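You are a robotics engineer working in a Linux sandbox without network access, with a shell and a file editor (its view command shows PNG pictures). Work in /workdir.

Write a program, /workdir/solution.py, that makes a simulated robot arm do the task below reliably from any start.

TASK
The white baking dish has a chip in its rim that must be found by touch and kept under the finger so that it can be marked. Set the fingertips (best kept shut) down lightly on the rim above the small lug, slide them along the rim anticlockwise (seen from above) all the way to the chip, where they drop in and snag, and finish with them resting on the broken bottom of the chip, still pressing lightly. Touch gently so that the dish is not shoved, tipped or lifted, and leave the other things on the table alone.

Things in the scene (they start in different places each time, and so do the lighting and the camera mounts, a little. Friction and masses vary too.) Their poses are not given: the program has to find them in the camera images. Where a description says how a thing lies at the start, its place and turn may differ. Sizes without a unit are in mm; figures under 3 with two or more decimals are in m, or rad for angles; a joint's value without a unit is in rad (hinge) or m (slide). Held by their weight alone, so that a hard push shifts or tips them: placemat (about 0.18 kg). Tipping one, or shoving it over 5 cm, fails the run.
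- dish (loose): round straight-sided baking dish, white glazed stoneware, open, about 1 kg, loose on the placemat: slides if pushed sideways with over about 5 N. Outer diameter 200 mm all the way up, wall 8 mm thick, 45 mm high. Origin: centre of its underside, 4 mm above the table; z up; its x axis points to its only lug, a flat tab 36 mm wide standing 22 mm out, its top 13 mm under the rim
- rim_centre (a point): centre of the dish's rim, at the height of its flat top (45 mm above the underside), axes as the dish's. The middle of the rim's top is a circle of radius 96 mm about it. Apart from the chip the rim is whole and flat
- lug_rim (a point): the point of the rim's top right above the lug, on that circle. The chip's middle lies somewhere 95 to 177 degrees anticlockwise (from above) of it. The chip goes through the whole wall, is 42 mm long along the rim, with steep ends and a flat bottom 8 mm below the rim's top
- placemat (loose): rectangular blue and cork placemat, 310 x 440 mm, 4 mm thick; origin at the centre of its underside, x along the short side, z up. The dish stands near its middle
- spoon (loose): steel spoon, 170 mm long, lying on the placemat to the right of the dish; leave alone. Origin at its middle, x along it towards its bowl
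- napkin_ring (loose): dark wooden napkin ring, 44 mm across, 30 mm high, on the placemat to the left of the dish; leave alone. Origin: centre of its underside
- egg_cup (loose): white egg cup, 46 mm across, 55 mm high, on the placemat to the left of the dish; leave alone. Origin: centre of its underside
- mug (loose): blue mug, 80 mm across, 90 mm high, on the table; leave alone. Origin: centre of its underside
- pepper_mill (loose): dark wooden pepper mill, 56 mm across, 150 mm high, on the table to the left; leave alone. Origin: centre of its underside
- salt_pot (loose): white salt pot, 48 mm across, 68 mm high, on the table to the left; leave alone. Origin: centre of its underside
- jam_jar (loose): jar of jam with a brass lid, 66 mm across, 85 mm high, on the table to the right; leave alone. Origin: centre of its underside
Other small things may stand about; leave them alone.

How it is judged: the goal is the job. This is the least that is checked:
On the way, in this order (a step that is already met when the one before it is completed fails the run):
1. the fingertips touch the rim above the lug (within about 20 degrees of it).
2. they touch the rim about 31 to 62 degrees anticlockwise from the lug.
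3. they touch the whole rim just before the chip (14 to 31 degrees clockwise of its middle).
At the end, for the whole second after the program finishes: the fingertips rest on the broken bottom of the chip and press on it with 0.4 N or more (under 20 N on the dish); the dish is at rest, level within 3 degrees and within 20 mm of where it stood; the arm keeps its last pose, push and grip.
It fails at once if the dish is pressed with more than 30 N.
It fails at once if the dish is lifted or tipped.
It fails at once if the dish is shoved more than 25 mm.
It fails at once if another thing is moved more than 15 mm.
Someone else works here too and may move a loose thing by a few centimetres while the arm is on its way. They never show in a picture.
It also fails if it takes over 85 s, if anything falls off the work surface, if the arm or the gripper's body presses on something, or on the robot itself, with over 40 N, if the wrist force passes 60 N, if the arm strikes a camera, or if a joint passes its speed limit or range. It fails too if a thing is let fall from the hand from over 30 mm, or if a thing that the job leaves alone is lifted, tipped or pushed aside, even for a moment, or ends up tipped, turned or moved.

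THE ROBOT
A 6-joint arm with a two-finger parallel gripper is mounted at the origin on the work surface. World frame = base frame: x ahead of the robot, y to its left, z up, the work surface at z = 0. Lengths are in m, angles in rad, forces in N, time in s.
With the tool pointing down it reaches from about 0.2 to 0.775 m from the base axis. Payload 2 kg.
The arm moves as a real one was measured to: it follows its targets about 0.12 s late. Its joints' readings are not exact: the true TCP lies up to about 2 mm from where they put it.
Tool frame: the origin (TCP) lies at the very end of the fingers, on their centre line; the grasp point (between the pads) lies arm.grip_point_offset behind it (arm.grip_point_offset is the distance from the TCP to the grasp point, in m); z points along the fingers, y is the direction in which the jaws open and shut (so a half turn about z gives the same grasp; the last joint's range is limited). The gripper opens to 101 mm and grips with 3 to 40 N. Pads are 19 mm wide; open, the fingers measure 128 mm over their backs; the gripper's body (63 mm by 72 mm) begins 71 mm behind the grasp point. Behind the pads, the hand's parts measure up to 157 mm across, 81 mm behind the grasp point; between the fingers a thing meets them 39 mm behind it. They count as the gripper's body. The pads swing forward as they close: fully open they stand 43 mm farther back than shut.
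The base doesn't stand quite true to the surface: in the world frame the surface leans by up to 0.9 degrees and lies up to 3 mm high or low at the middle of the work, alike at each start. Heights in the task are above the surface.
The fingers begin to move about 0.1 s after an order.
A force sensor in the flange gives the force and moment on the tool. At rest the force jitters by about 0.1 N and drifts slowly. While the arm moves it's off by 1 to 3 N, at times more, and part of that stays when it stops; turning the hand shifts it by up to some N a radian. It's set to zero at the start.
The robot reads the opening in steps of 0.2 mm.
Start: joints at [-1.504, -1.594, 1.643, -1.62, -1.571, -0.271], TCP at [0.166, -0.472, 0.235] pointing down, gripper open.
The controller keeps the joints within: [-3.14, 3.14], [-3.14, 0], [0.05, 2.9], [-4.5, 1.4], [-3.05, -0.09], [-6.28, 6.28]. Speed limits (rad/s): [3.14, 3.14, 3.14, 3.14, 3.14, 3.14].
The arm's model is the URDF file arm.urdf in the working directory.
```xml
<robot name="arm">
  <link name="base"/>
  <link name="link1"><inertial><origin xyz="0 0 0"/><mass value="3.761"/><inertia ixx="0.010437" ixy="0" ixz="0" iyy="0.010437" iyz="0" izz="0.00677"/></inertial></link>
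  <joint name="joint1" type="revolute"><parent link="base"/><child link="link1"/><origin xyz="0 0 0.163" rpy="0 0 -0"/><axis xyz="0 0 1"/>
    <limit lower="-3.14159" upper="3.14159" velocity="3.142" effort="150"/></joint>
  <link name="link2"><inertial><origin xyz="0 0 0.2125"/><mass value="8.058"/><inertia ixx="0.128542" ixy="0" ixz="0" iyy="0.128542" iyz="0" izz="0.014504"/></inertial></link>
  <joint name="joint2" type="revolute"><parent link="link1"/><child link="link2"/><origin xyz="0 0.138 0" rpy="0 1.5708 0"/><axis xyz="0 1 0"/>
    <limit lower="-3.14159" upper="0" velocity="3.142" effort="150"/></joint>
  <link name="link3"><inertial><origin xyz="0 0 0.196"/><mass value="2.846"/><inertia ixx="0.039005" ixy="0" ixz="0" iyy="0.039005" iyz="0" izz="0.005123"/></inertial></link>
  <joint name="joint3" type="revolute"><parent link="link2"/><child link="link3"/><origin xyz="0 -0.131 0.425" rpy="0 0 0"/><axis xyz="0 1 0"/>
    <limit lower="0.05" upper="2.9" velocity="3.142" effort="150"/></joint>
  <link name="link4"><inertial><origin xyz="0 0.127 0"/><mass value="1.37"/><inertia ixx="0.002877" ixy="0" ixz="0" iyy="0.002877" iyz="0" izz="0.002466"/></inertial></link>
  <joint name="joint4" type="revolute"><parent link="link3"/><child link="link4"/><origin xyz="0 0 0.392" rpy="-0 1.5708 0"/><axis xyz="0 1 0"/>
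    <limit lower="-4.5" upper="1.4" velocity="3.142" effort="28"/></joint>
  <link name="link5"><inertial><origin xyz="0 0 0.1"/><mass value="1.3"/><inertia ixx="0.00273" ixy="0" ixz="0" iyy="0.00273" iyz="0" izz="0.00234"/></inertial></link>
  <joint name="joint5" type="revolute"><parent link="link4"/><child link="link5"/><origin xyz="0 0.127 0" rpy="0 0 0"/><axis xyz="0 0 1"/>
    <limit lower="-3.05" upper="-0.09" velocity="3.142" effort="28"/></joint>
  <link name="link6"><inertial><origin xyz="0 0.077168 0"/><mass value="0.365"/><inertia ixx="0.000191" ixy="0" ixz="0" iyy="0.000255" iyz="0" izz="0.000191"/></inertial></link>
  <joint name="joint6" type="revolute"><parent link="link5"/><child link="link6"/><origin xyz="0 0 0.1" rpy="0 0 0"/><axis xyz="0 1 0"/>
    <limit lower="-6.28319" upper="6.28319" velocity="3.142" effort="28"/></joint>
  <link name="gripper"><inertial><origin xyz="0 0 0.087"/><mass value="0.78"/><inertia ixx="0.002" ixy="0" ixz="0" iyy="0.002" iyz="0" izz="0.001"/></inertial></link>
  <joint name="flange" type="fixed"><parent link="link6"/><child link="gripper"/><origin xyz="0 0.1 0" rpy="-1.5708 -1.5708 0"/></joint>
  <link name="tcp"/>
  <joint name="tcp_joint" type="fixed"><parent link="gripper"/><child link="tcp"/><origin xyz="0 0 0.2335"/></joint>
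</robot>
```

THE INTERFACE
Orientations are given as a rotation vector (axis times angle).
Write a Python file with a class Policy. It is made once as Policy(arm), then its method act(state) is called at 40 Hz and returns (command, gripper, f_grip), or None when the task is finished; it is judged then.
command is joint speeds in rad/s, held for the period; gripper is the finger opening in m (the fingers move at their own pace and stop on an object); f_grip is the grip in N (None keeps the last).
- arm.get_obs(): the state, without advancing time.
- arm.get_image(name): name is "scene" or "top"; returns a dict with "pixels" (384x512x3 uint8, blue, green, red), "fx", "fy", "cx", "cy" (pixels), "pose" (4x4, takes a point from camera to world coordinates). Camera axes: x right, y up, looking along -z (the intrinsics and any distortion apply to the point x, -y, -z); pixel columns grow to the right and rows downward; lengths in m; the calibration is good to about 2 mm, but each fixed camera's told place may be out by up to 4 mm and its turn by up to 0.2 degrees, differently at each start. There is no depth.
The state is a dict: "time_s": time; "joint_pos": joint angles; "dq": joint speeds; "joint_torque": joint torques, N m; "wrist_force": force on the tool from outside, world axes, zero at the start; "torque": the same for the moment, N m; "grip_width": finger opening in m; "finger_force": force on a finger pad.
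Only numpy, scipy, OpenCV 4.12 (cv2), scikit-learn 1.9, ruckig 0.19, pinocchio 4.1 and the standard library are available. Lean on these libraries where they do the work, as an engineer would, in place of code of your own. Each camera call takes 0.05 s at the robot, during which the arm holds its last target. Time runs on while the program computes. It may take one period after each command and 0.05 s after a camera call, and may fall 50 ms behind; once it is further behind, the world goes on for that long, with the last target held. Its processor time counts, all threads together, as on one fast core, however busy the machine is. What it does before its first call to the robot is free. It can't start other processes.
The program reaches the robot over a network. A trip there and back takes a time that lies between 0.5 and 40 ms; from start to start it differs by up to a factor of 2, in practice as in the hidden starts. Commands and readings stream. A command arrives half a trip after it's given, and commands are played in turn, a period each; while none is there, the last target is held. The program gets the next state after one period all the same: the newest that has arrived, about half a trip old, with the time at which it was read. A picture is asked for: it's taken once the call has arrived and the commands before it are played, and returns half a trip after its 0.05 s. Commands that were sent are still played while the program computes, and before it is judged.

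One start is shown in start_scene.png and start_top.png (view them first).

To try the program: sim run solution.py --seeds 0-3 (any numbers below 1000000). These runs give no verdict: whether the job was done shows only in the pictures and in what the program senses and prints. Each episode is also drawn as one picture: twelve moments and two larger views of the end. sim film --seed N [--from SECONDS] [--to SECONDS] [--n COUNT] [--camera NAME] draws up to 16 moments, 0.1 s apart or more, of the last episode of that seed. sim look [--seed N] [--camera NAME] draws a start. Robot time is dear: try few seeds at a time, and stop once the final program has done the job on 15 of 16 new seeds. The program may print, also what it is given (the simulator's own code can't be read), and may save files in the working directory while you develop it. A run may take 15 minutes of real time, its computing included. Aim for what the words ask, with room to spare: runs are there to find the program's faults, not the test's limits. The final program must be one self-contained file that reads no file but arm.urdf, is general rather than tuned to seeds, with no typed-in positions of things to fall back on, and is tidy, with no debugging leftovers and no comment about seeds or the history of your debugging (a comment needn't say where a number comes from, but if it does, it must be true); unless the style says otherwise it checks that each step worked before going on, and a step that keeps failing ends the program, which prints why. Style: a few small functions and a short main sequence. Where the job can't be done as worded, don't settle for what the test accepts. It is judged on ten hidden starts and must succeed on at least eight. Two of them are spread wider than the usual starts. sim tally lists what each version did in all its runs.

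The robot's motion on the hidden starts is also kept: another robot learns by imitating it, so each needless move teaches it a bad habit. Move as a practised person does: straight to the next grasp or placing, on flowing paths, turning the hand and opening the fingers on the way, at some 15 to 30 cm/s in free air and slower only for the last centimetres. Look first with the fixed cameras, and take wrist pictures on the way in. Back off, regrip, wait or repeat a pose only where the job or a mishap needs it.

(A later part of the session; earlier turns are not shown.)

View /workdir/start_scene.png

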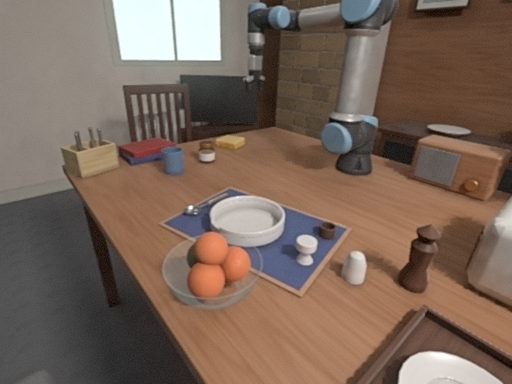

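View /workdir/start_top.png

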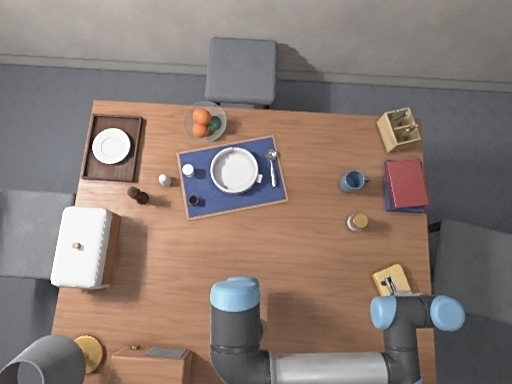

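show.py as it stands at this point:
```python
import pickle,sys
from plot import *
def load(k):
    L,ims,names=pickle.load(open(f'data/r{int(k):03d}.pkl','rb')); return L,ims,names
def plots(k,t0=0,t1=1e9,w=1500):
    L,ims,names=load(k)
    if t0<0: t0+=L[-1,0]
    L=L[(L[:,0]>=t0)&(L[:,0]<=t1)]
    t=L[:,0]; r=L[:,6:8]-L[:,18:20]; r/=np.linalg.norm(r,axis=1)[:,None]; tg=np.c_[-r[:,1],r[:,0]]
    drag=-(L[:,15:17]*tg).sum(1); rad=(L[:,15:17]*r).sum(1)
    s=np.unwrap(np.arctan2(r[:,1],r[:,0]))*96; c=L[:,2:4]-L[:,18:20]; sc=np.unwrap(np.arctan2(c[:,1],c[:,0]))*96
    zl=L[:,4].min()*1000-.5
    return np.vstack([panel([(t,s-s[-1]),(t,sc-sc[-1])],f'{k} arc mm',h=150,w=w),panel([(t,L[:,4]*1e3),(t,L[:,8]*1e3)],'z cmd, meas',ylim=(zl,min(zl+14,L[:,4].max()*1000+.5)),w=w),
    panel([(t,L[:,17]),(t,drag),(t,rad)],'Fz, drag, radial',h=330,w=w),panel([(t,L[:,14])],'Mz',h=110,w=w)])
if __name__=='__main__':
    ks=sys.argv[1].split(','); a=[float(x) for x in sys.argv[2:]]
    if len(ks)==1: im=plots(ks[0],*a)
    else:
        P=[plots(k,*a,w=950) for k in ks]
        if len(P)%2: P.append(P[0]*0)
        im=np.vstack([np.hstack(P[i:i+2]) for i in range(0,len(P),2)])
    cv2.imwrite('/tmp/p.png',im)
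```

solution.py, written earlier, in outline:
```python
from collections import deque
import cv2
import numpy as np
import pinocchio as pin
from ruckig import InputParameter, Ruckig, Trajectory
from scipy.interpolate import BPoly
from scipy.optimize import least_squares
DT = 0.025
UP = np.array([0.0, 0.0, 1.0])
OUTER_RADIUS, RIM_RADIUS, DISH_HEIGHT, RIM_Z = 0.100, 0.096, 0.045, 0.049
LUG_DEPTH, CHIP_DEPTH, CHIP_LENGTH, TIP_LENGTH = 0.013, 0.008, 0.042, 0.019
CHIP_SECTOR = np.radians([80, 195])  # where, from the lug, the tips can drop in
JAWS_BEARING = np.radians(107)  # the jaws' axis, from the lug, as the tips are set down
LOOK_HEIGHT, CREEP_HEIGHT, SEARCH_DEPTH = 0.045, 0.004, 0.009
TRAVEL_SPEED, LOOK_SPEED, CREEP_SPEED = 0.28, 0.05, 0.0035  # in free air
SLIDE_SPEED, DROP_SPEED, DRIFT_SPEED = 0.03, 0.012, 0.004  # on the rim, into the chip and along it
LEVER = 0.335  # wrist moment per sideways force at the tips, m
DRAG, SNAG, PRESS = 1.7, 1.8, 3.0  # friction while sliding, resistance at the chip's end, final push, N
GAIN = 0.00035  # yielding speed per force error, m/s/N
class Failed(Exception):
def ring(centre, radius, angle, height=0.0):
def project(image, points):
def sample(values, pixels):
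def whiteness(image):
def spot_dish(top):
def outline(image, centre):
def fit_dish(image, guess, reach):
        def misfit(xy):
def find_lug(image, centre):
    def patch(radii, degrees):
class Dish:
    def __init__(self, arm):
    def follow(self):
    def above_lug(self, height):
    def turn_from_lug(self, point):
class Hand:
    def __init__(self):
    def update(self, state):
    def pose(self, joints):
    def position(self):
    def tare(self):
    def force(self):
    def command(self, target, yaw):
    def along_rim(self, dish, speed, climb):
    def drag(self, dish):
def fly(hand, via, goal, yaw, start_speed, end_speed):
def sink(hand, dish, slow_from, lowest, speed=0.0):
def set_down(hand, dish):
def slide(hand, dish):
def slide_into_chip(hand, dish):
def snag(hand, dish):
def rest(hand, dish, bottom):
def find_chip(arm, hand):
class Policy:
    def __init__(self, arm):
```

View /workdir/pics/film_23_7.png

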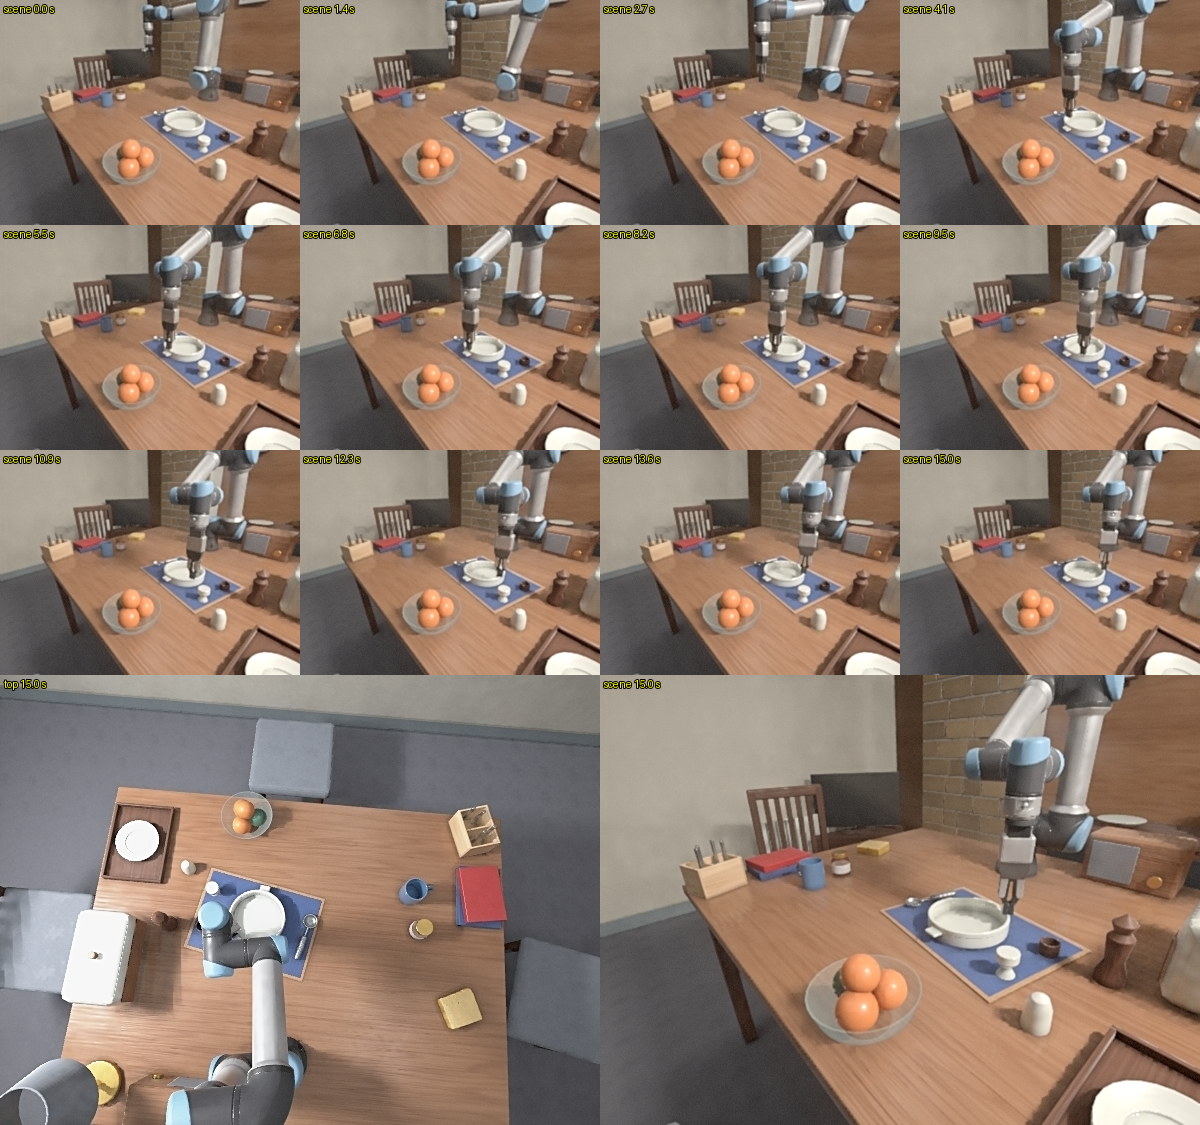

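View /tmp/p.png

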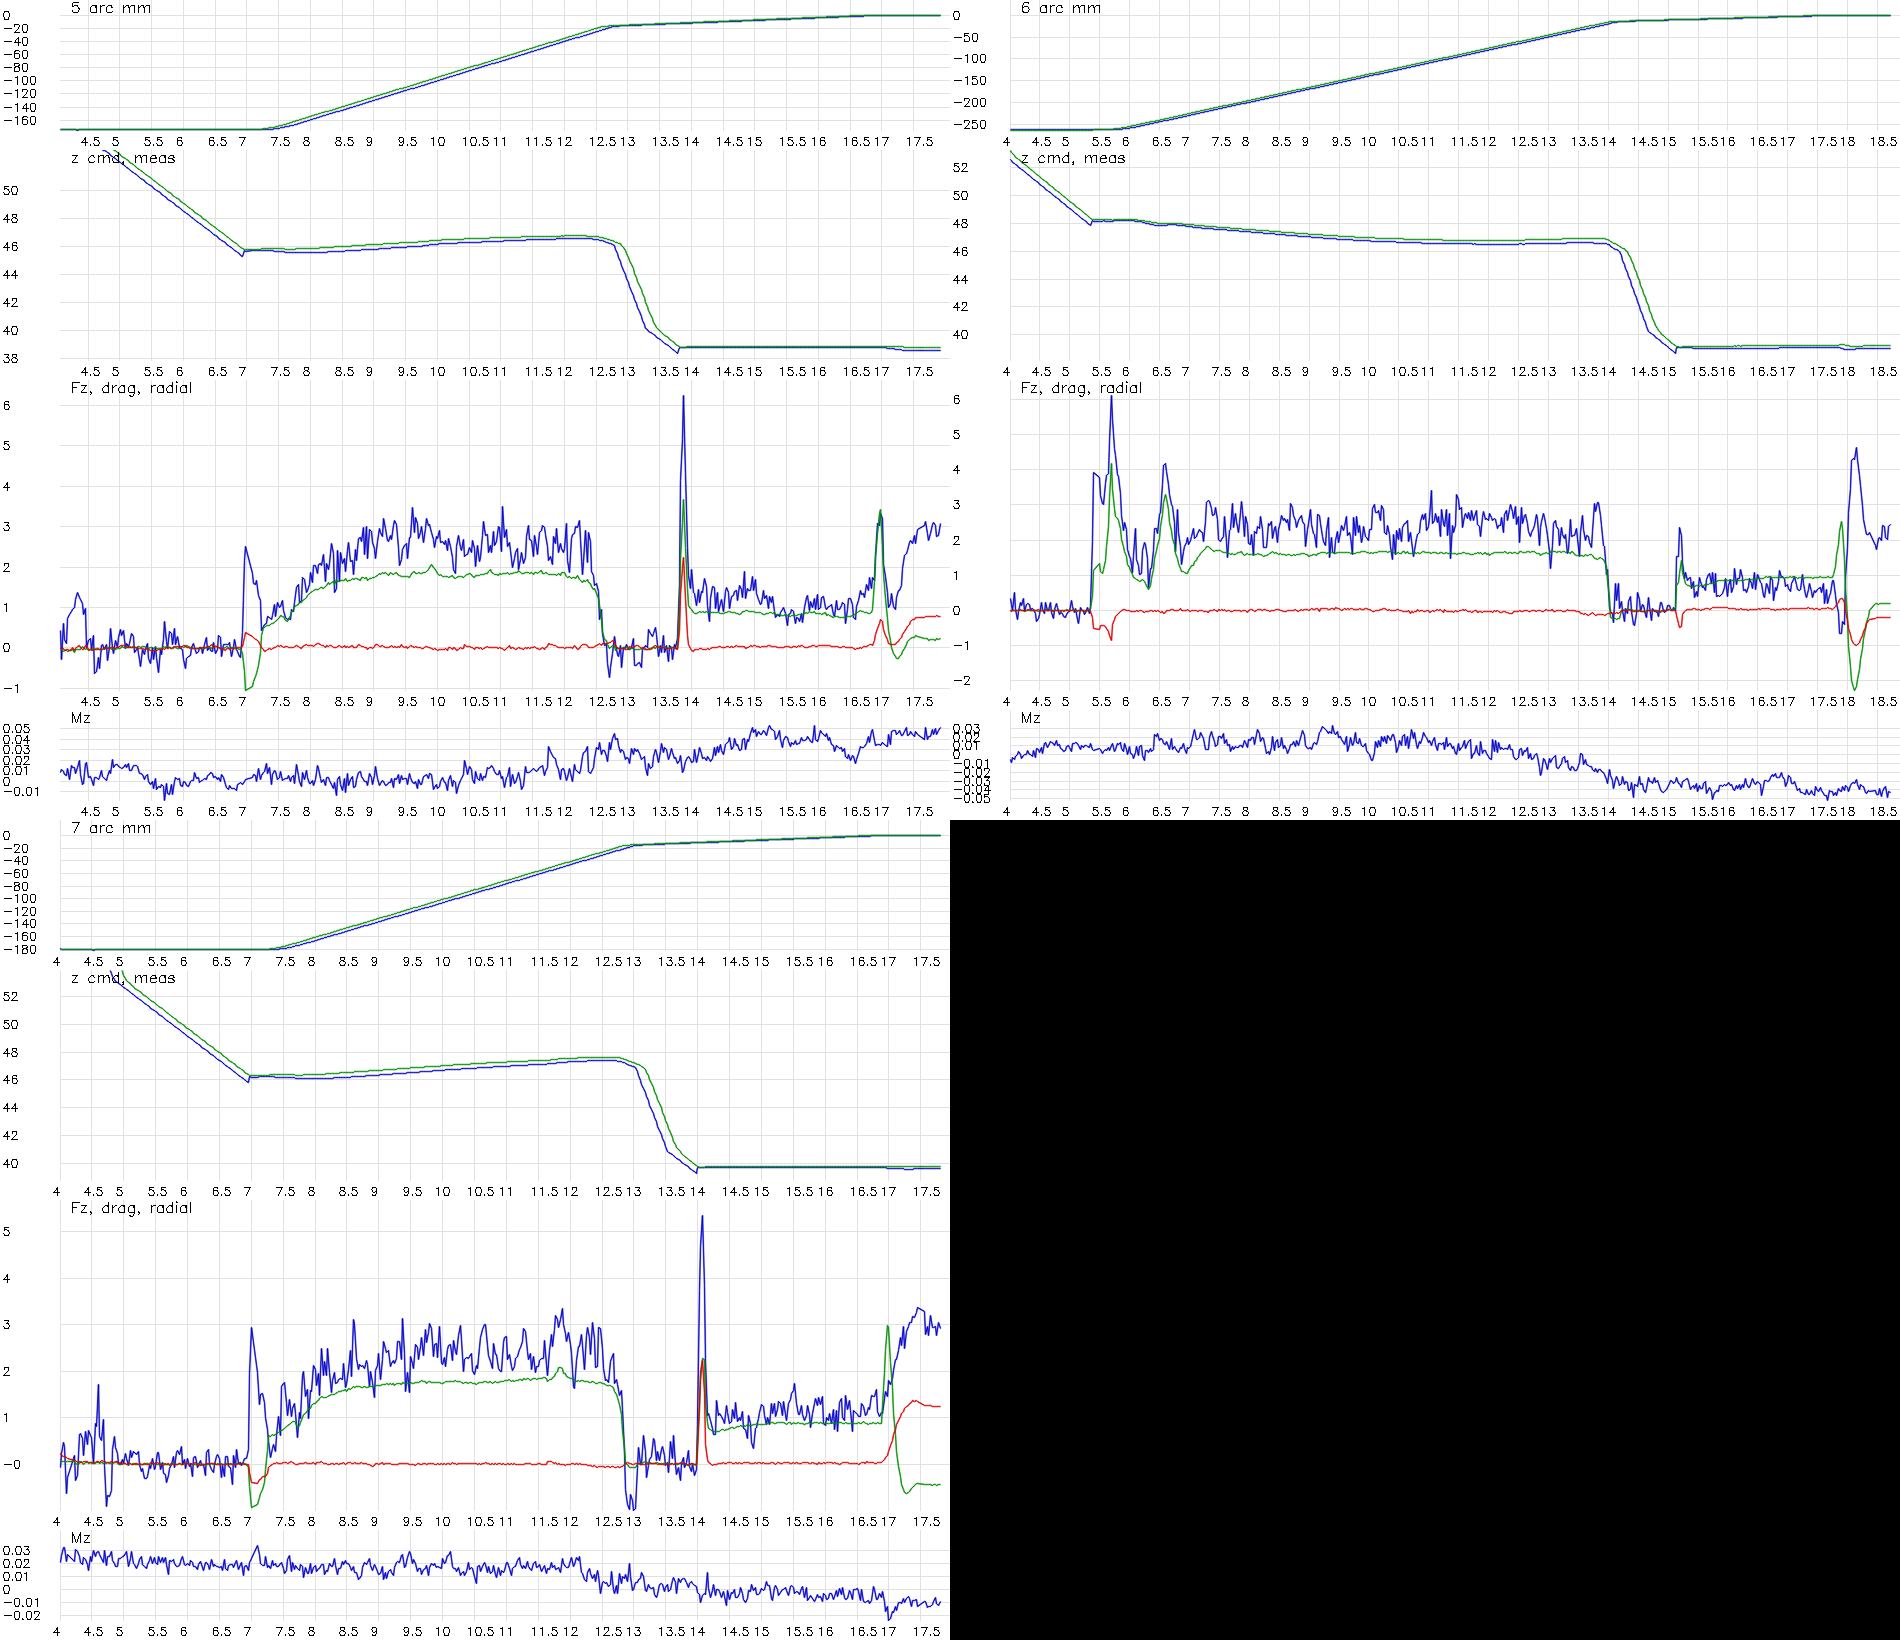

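```bash
cd /workdir; python3 - <<'E'
import pickle
from solution import *
D=[pickle.load(open(f'data/g{k:02d}.pkl','rb')) for k in range(12)]
T=[];U=[]
for d in D:
    x,y=np.mgrid[0.15:-0.25:-0.001,0.45:-0.05:-0.001]
    im=sample(d['top']['pixels'],project(d['top'],np.stack([x,y,x*0+.13],-1)))
    for X in (0.1,0,-.1,-.2): cv2.line(im,(0,int((.15-X)*1e3)),(500,int((.15-X)*1e3)),(0,255,0))
    for Y in (0,.1,.2,.3,.4): cv2.line(im,(int((.45-Y)*1e3),0),(int((.45-Y)*1e3),400),(0,255,0))
    T.append(im)
    u,v=project(d['scene'],np.array([-.05,.2,.1])).astype(int)
    U.append(cv2.resize(d['scene']['pixels'][v-55:v+55,u-75:u+90][:,:165],(495,330),interpolation=2))
cv2.imwrite('/tmp/z.png',np.vstack([np.hstack(T[i*4:i*4+4]) for i in range(3)]))
cv2.imwrite('/tmp/p.png',np.vstack([np.hstack(U[i*4:i*4+4]) for i in range(3)]))
from show import load
for k in range(8):
    L=load(k)[0]; i=L[:,22].argmax(); print(k,np.degrees(L[i,22:25]).round(1),np.degrees(L[:,23].min()).round(1))
E
sim film --seed 7 --from 13 --to 15 --n 2 --camera scene
```

View /tmp/z.png

View /tmp/p.png

```text
0 [ -6.1 -61.8  87. ] -101.9
1 [ -4.1 -59.8  83.7] -94.4
2 [-16.5 -88.4 120.2] -106.8
3 [ -0.9 -66.1  82.5] -101.8
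4 [  2.2 -85.1 116.7] -104.6
5 [ -0.9 -63.2  87.8] -101.8
6 [  1.2 -79.7 111.8] -104.6
7 [ 12.3 -72.3 101. ] -109.6
picture: /workdir/pics/part_0_7.png
```

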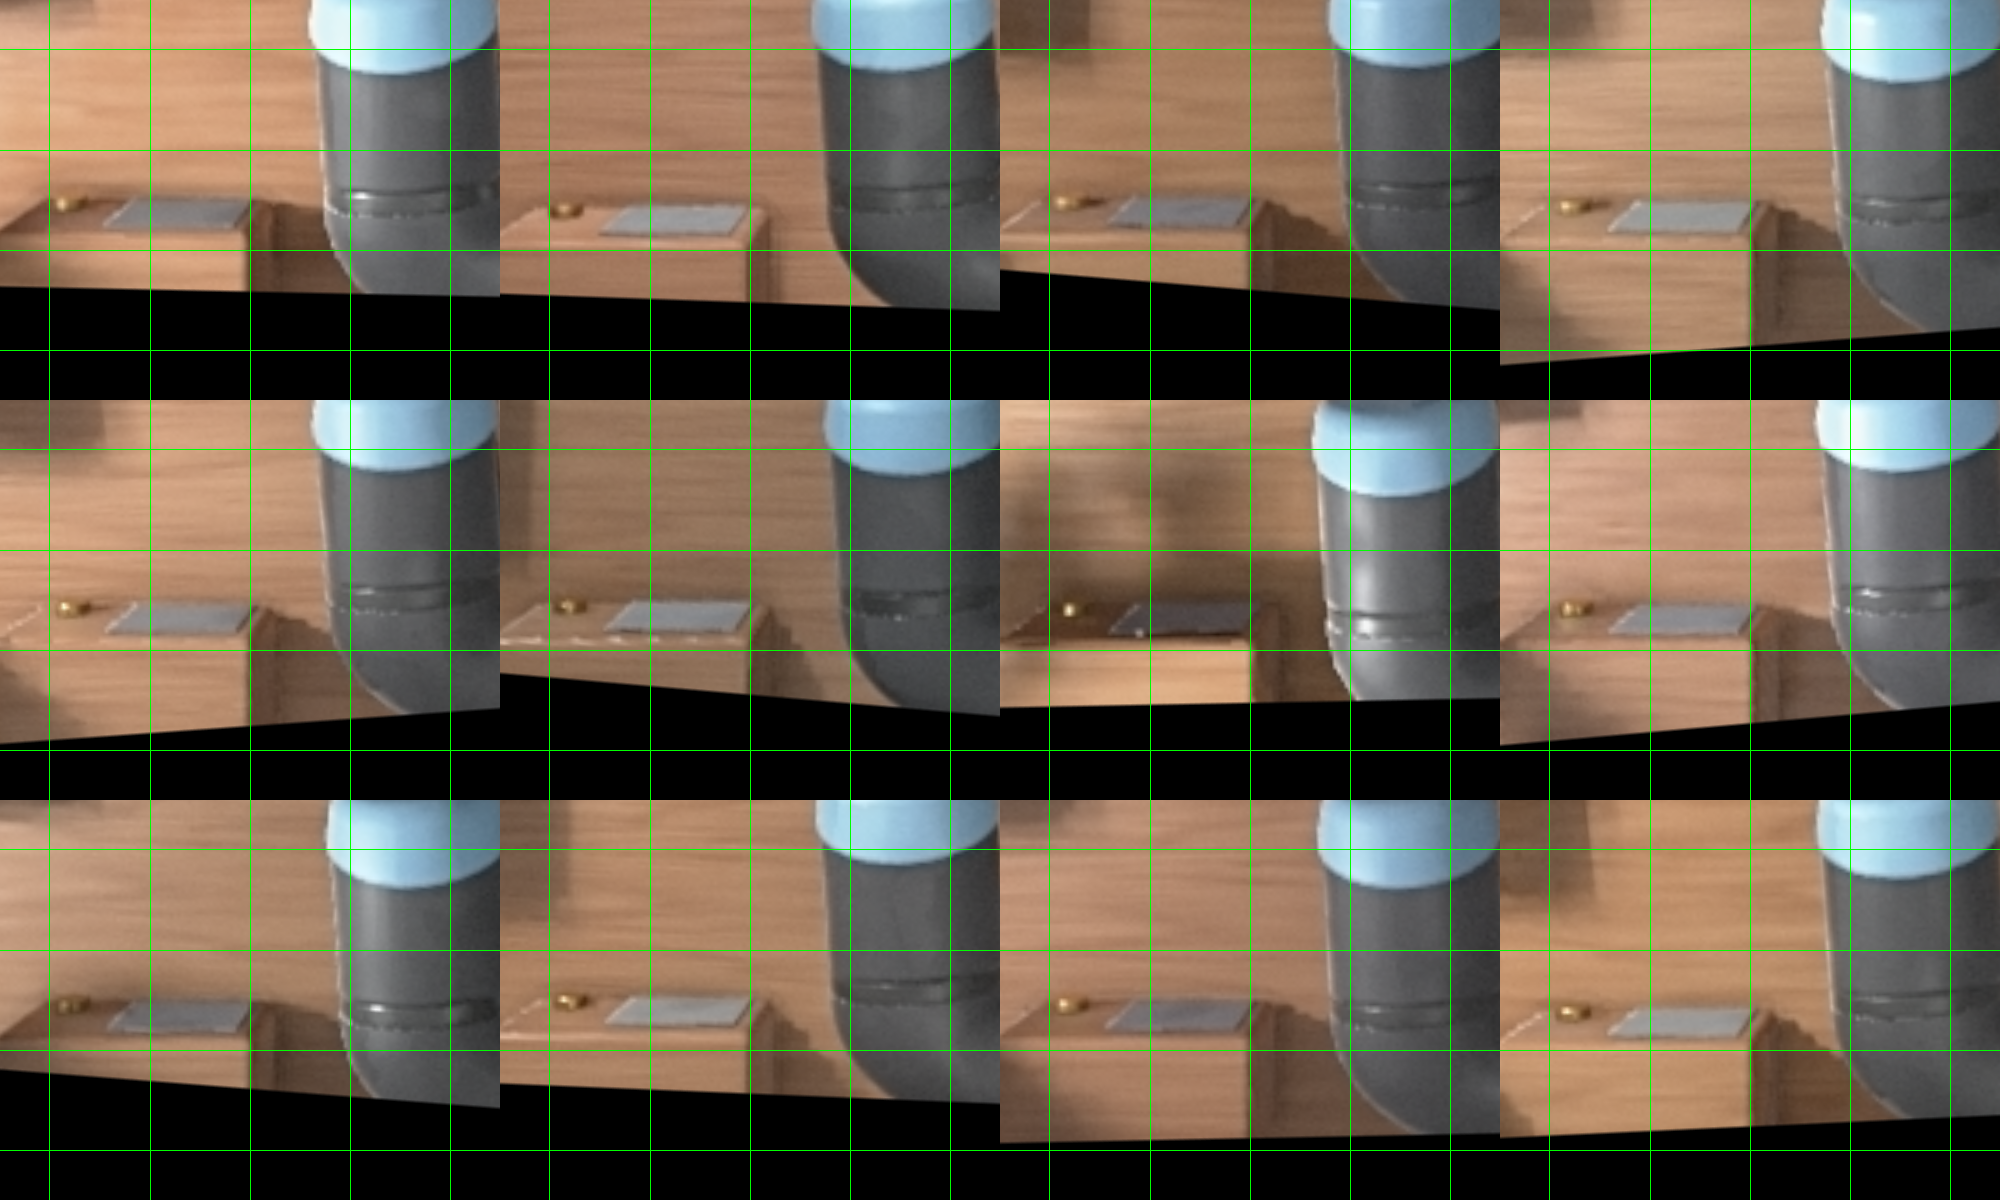

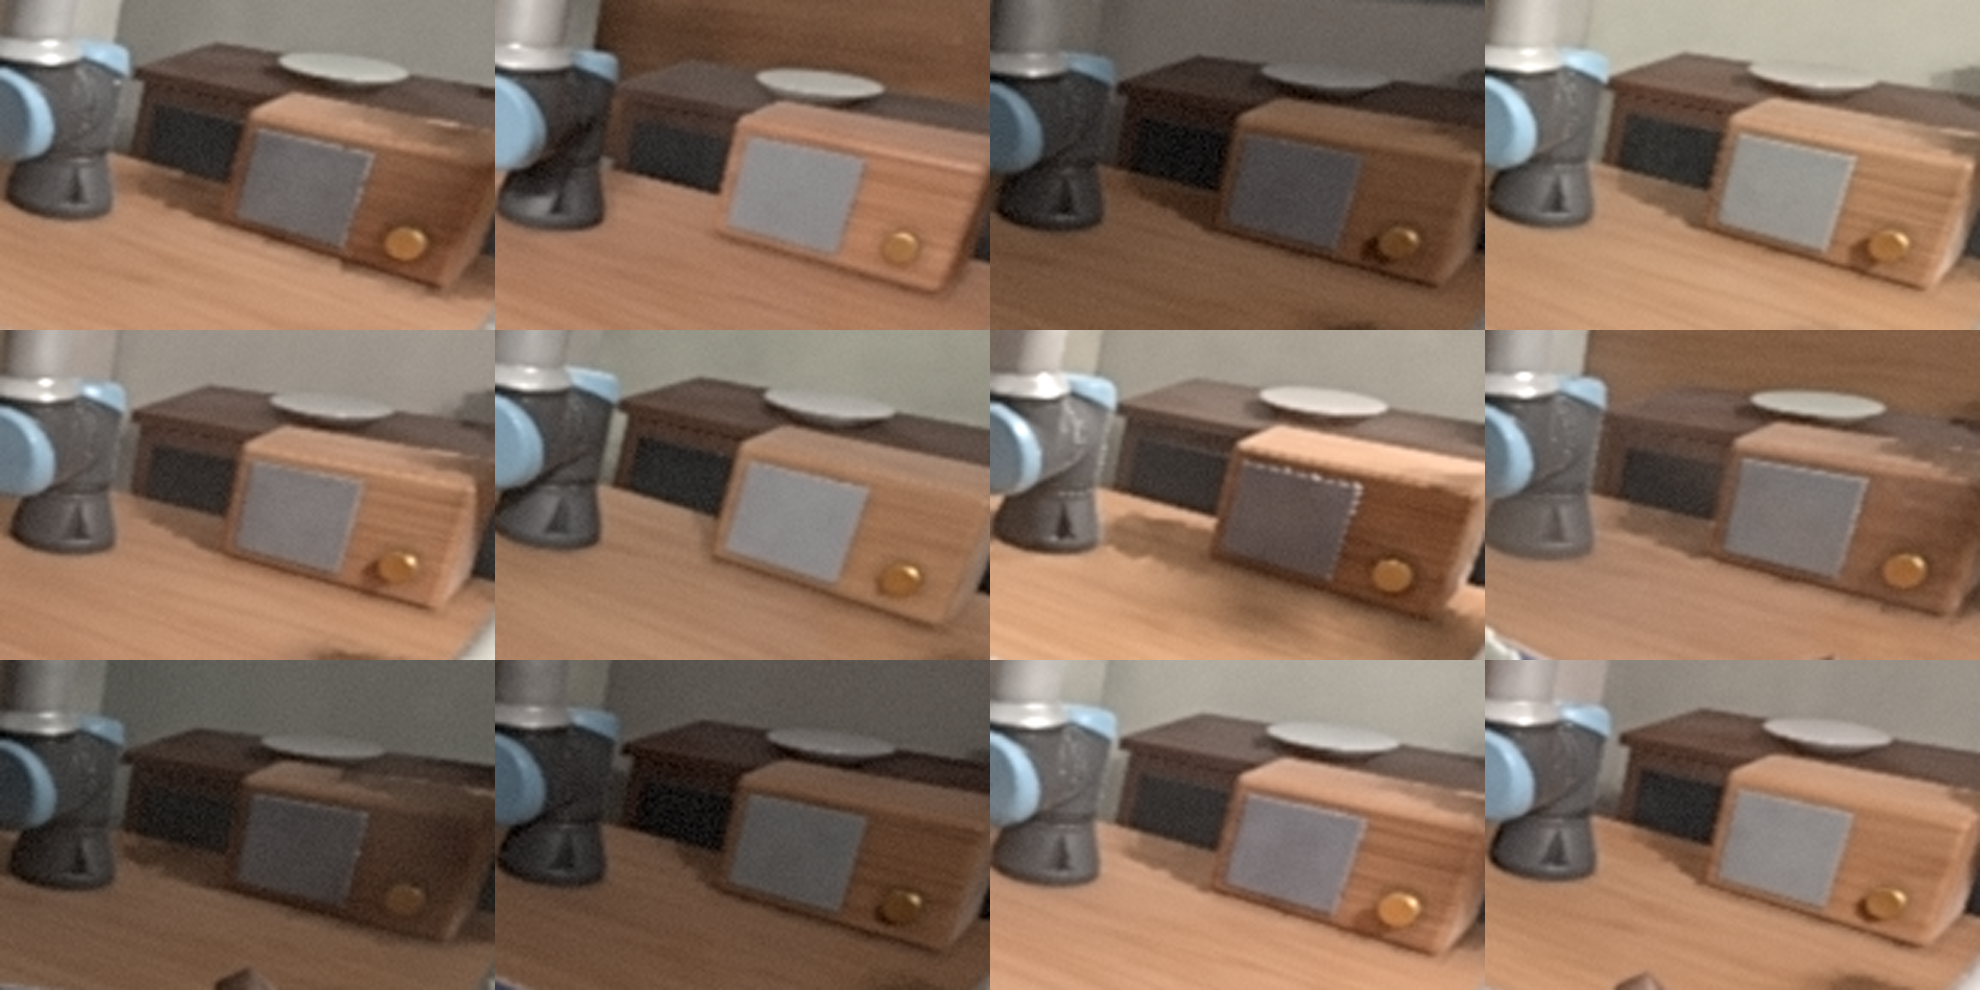

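View /workdir/pics/part_0_7.png

```bash
cd /workdir; python3 - <<'E'
import pickle
from solution import *
from show import *
h=Hand(); 
E_=pickle.load(open('data/e01.pkl','rb'))[0]
L=load(7)[0]
def ik(ps,yaws):
    h.joints=np.array([-1.504, -1.594, 1.643, -1.62, -1.571, -0.271]); Q=[]
    for p,y in zip(ps,yaws):
        h.command(p,y); Q.append(h.joints.copy())
    return np.array(Q)
Q=ik(L[:,2:5],L[:,5]); t=L[:,0]; m=t>7.5
err=L[:,22]-np.interp(t-.155,t,Q[:,0])
# seed 7 rim
c=np.array([.4682,.142,.047]); a=np.radians(351+np.arange(0,180,10))
P=np.vstack([np.linspace([.166,-.472,.235],ring(c,.096,a[0]),30),ring(c,.096,a)])
print(np.c_[np.arange(0,180,10),np.degrees(ik(P,np.zeros(len(P)))[30:,:3]).round(1)])
cv2.imwrite('/tmp/p.png',np.vstack([panel([(E_[:,0],np.degrees(E_[:,15])),(E_[:,0],np.degrees(E_[:,16])+60)],'exp2 q1,q2+60',ylim=(-40,30)),panel([(E_[:,0],E_[:,21]),(E_[:,0],E_[:,22]+30)],'tau1, tau2'),
 panel([(t[m],np.degrees(L[m,22])),(t[m],np.degrees(L[m,23])+80)],'seed8 q1,q2+80'),panel([(t[m],err[m]*1e3)],'q1 err mrad')]))
E
```

View /tmp/p.png

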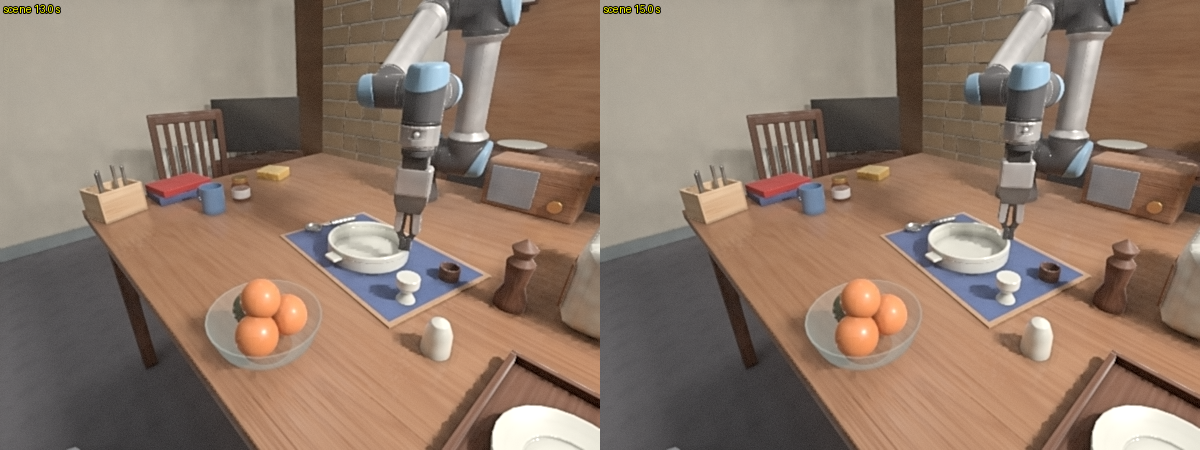

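```text
[[  0.   -0.7 -73.8 102.8]
 [ 10.    1.  -73.1 102. ]
 [ 20.    2.7 -72.8 101.6]
 [ 30.    4.3 -72.8 101.5]
 [ 40.    5.9 -73.1 101.9]
 [ 50.    7.4 -73.6 102.7]
 [ 60.    8.7 -74.5 103.8]
 [ 70.    9.9 -75.6 105.3]
 [ 80.   10.9 -77.  107.1]
 [ 90.   11.7 -78.7 109.2]
 [100.   12.2 -80.5 111.5]
 [110.   12.4 -82.5 113.9]
 [120.   12.3 -84.7 116.3]
 [130.   11.8 -86.9 118.8]
 [140.   10.9 -89.2 121.2]
 [150.    9.6 -91.5 123.4]
 [160.    7.9 -93.6 125.4]
 [170.    5.8 -95.5 127.1]]
```

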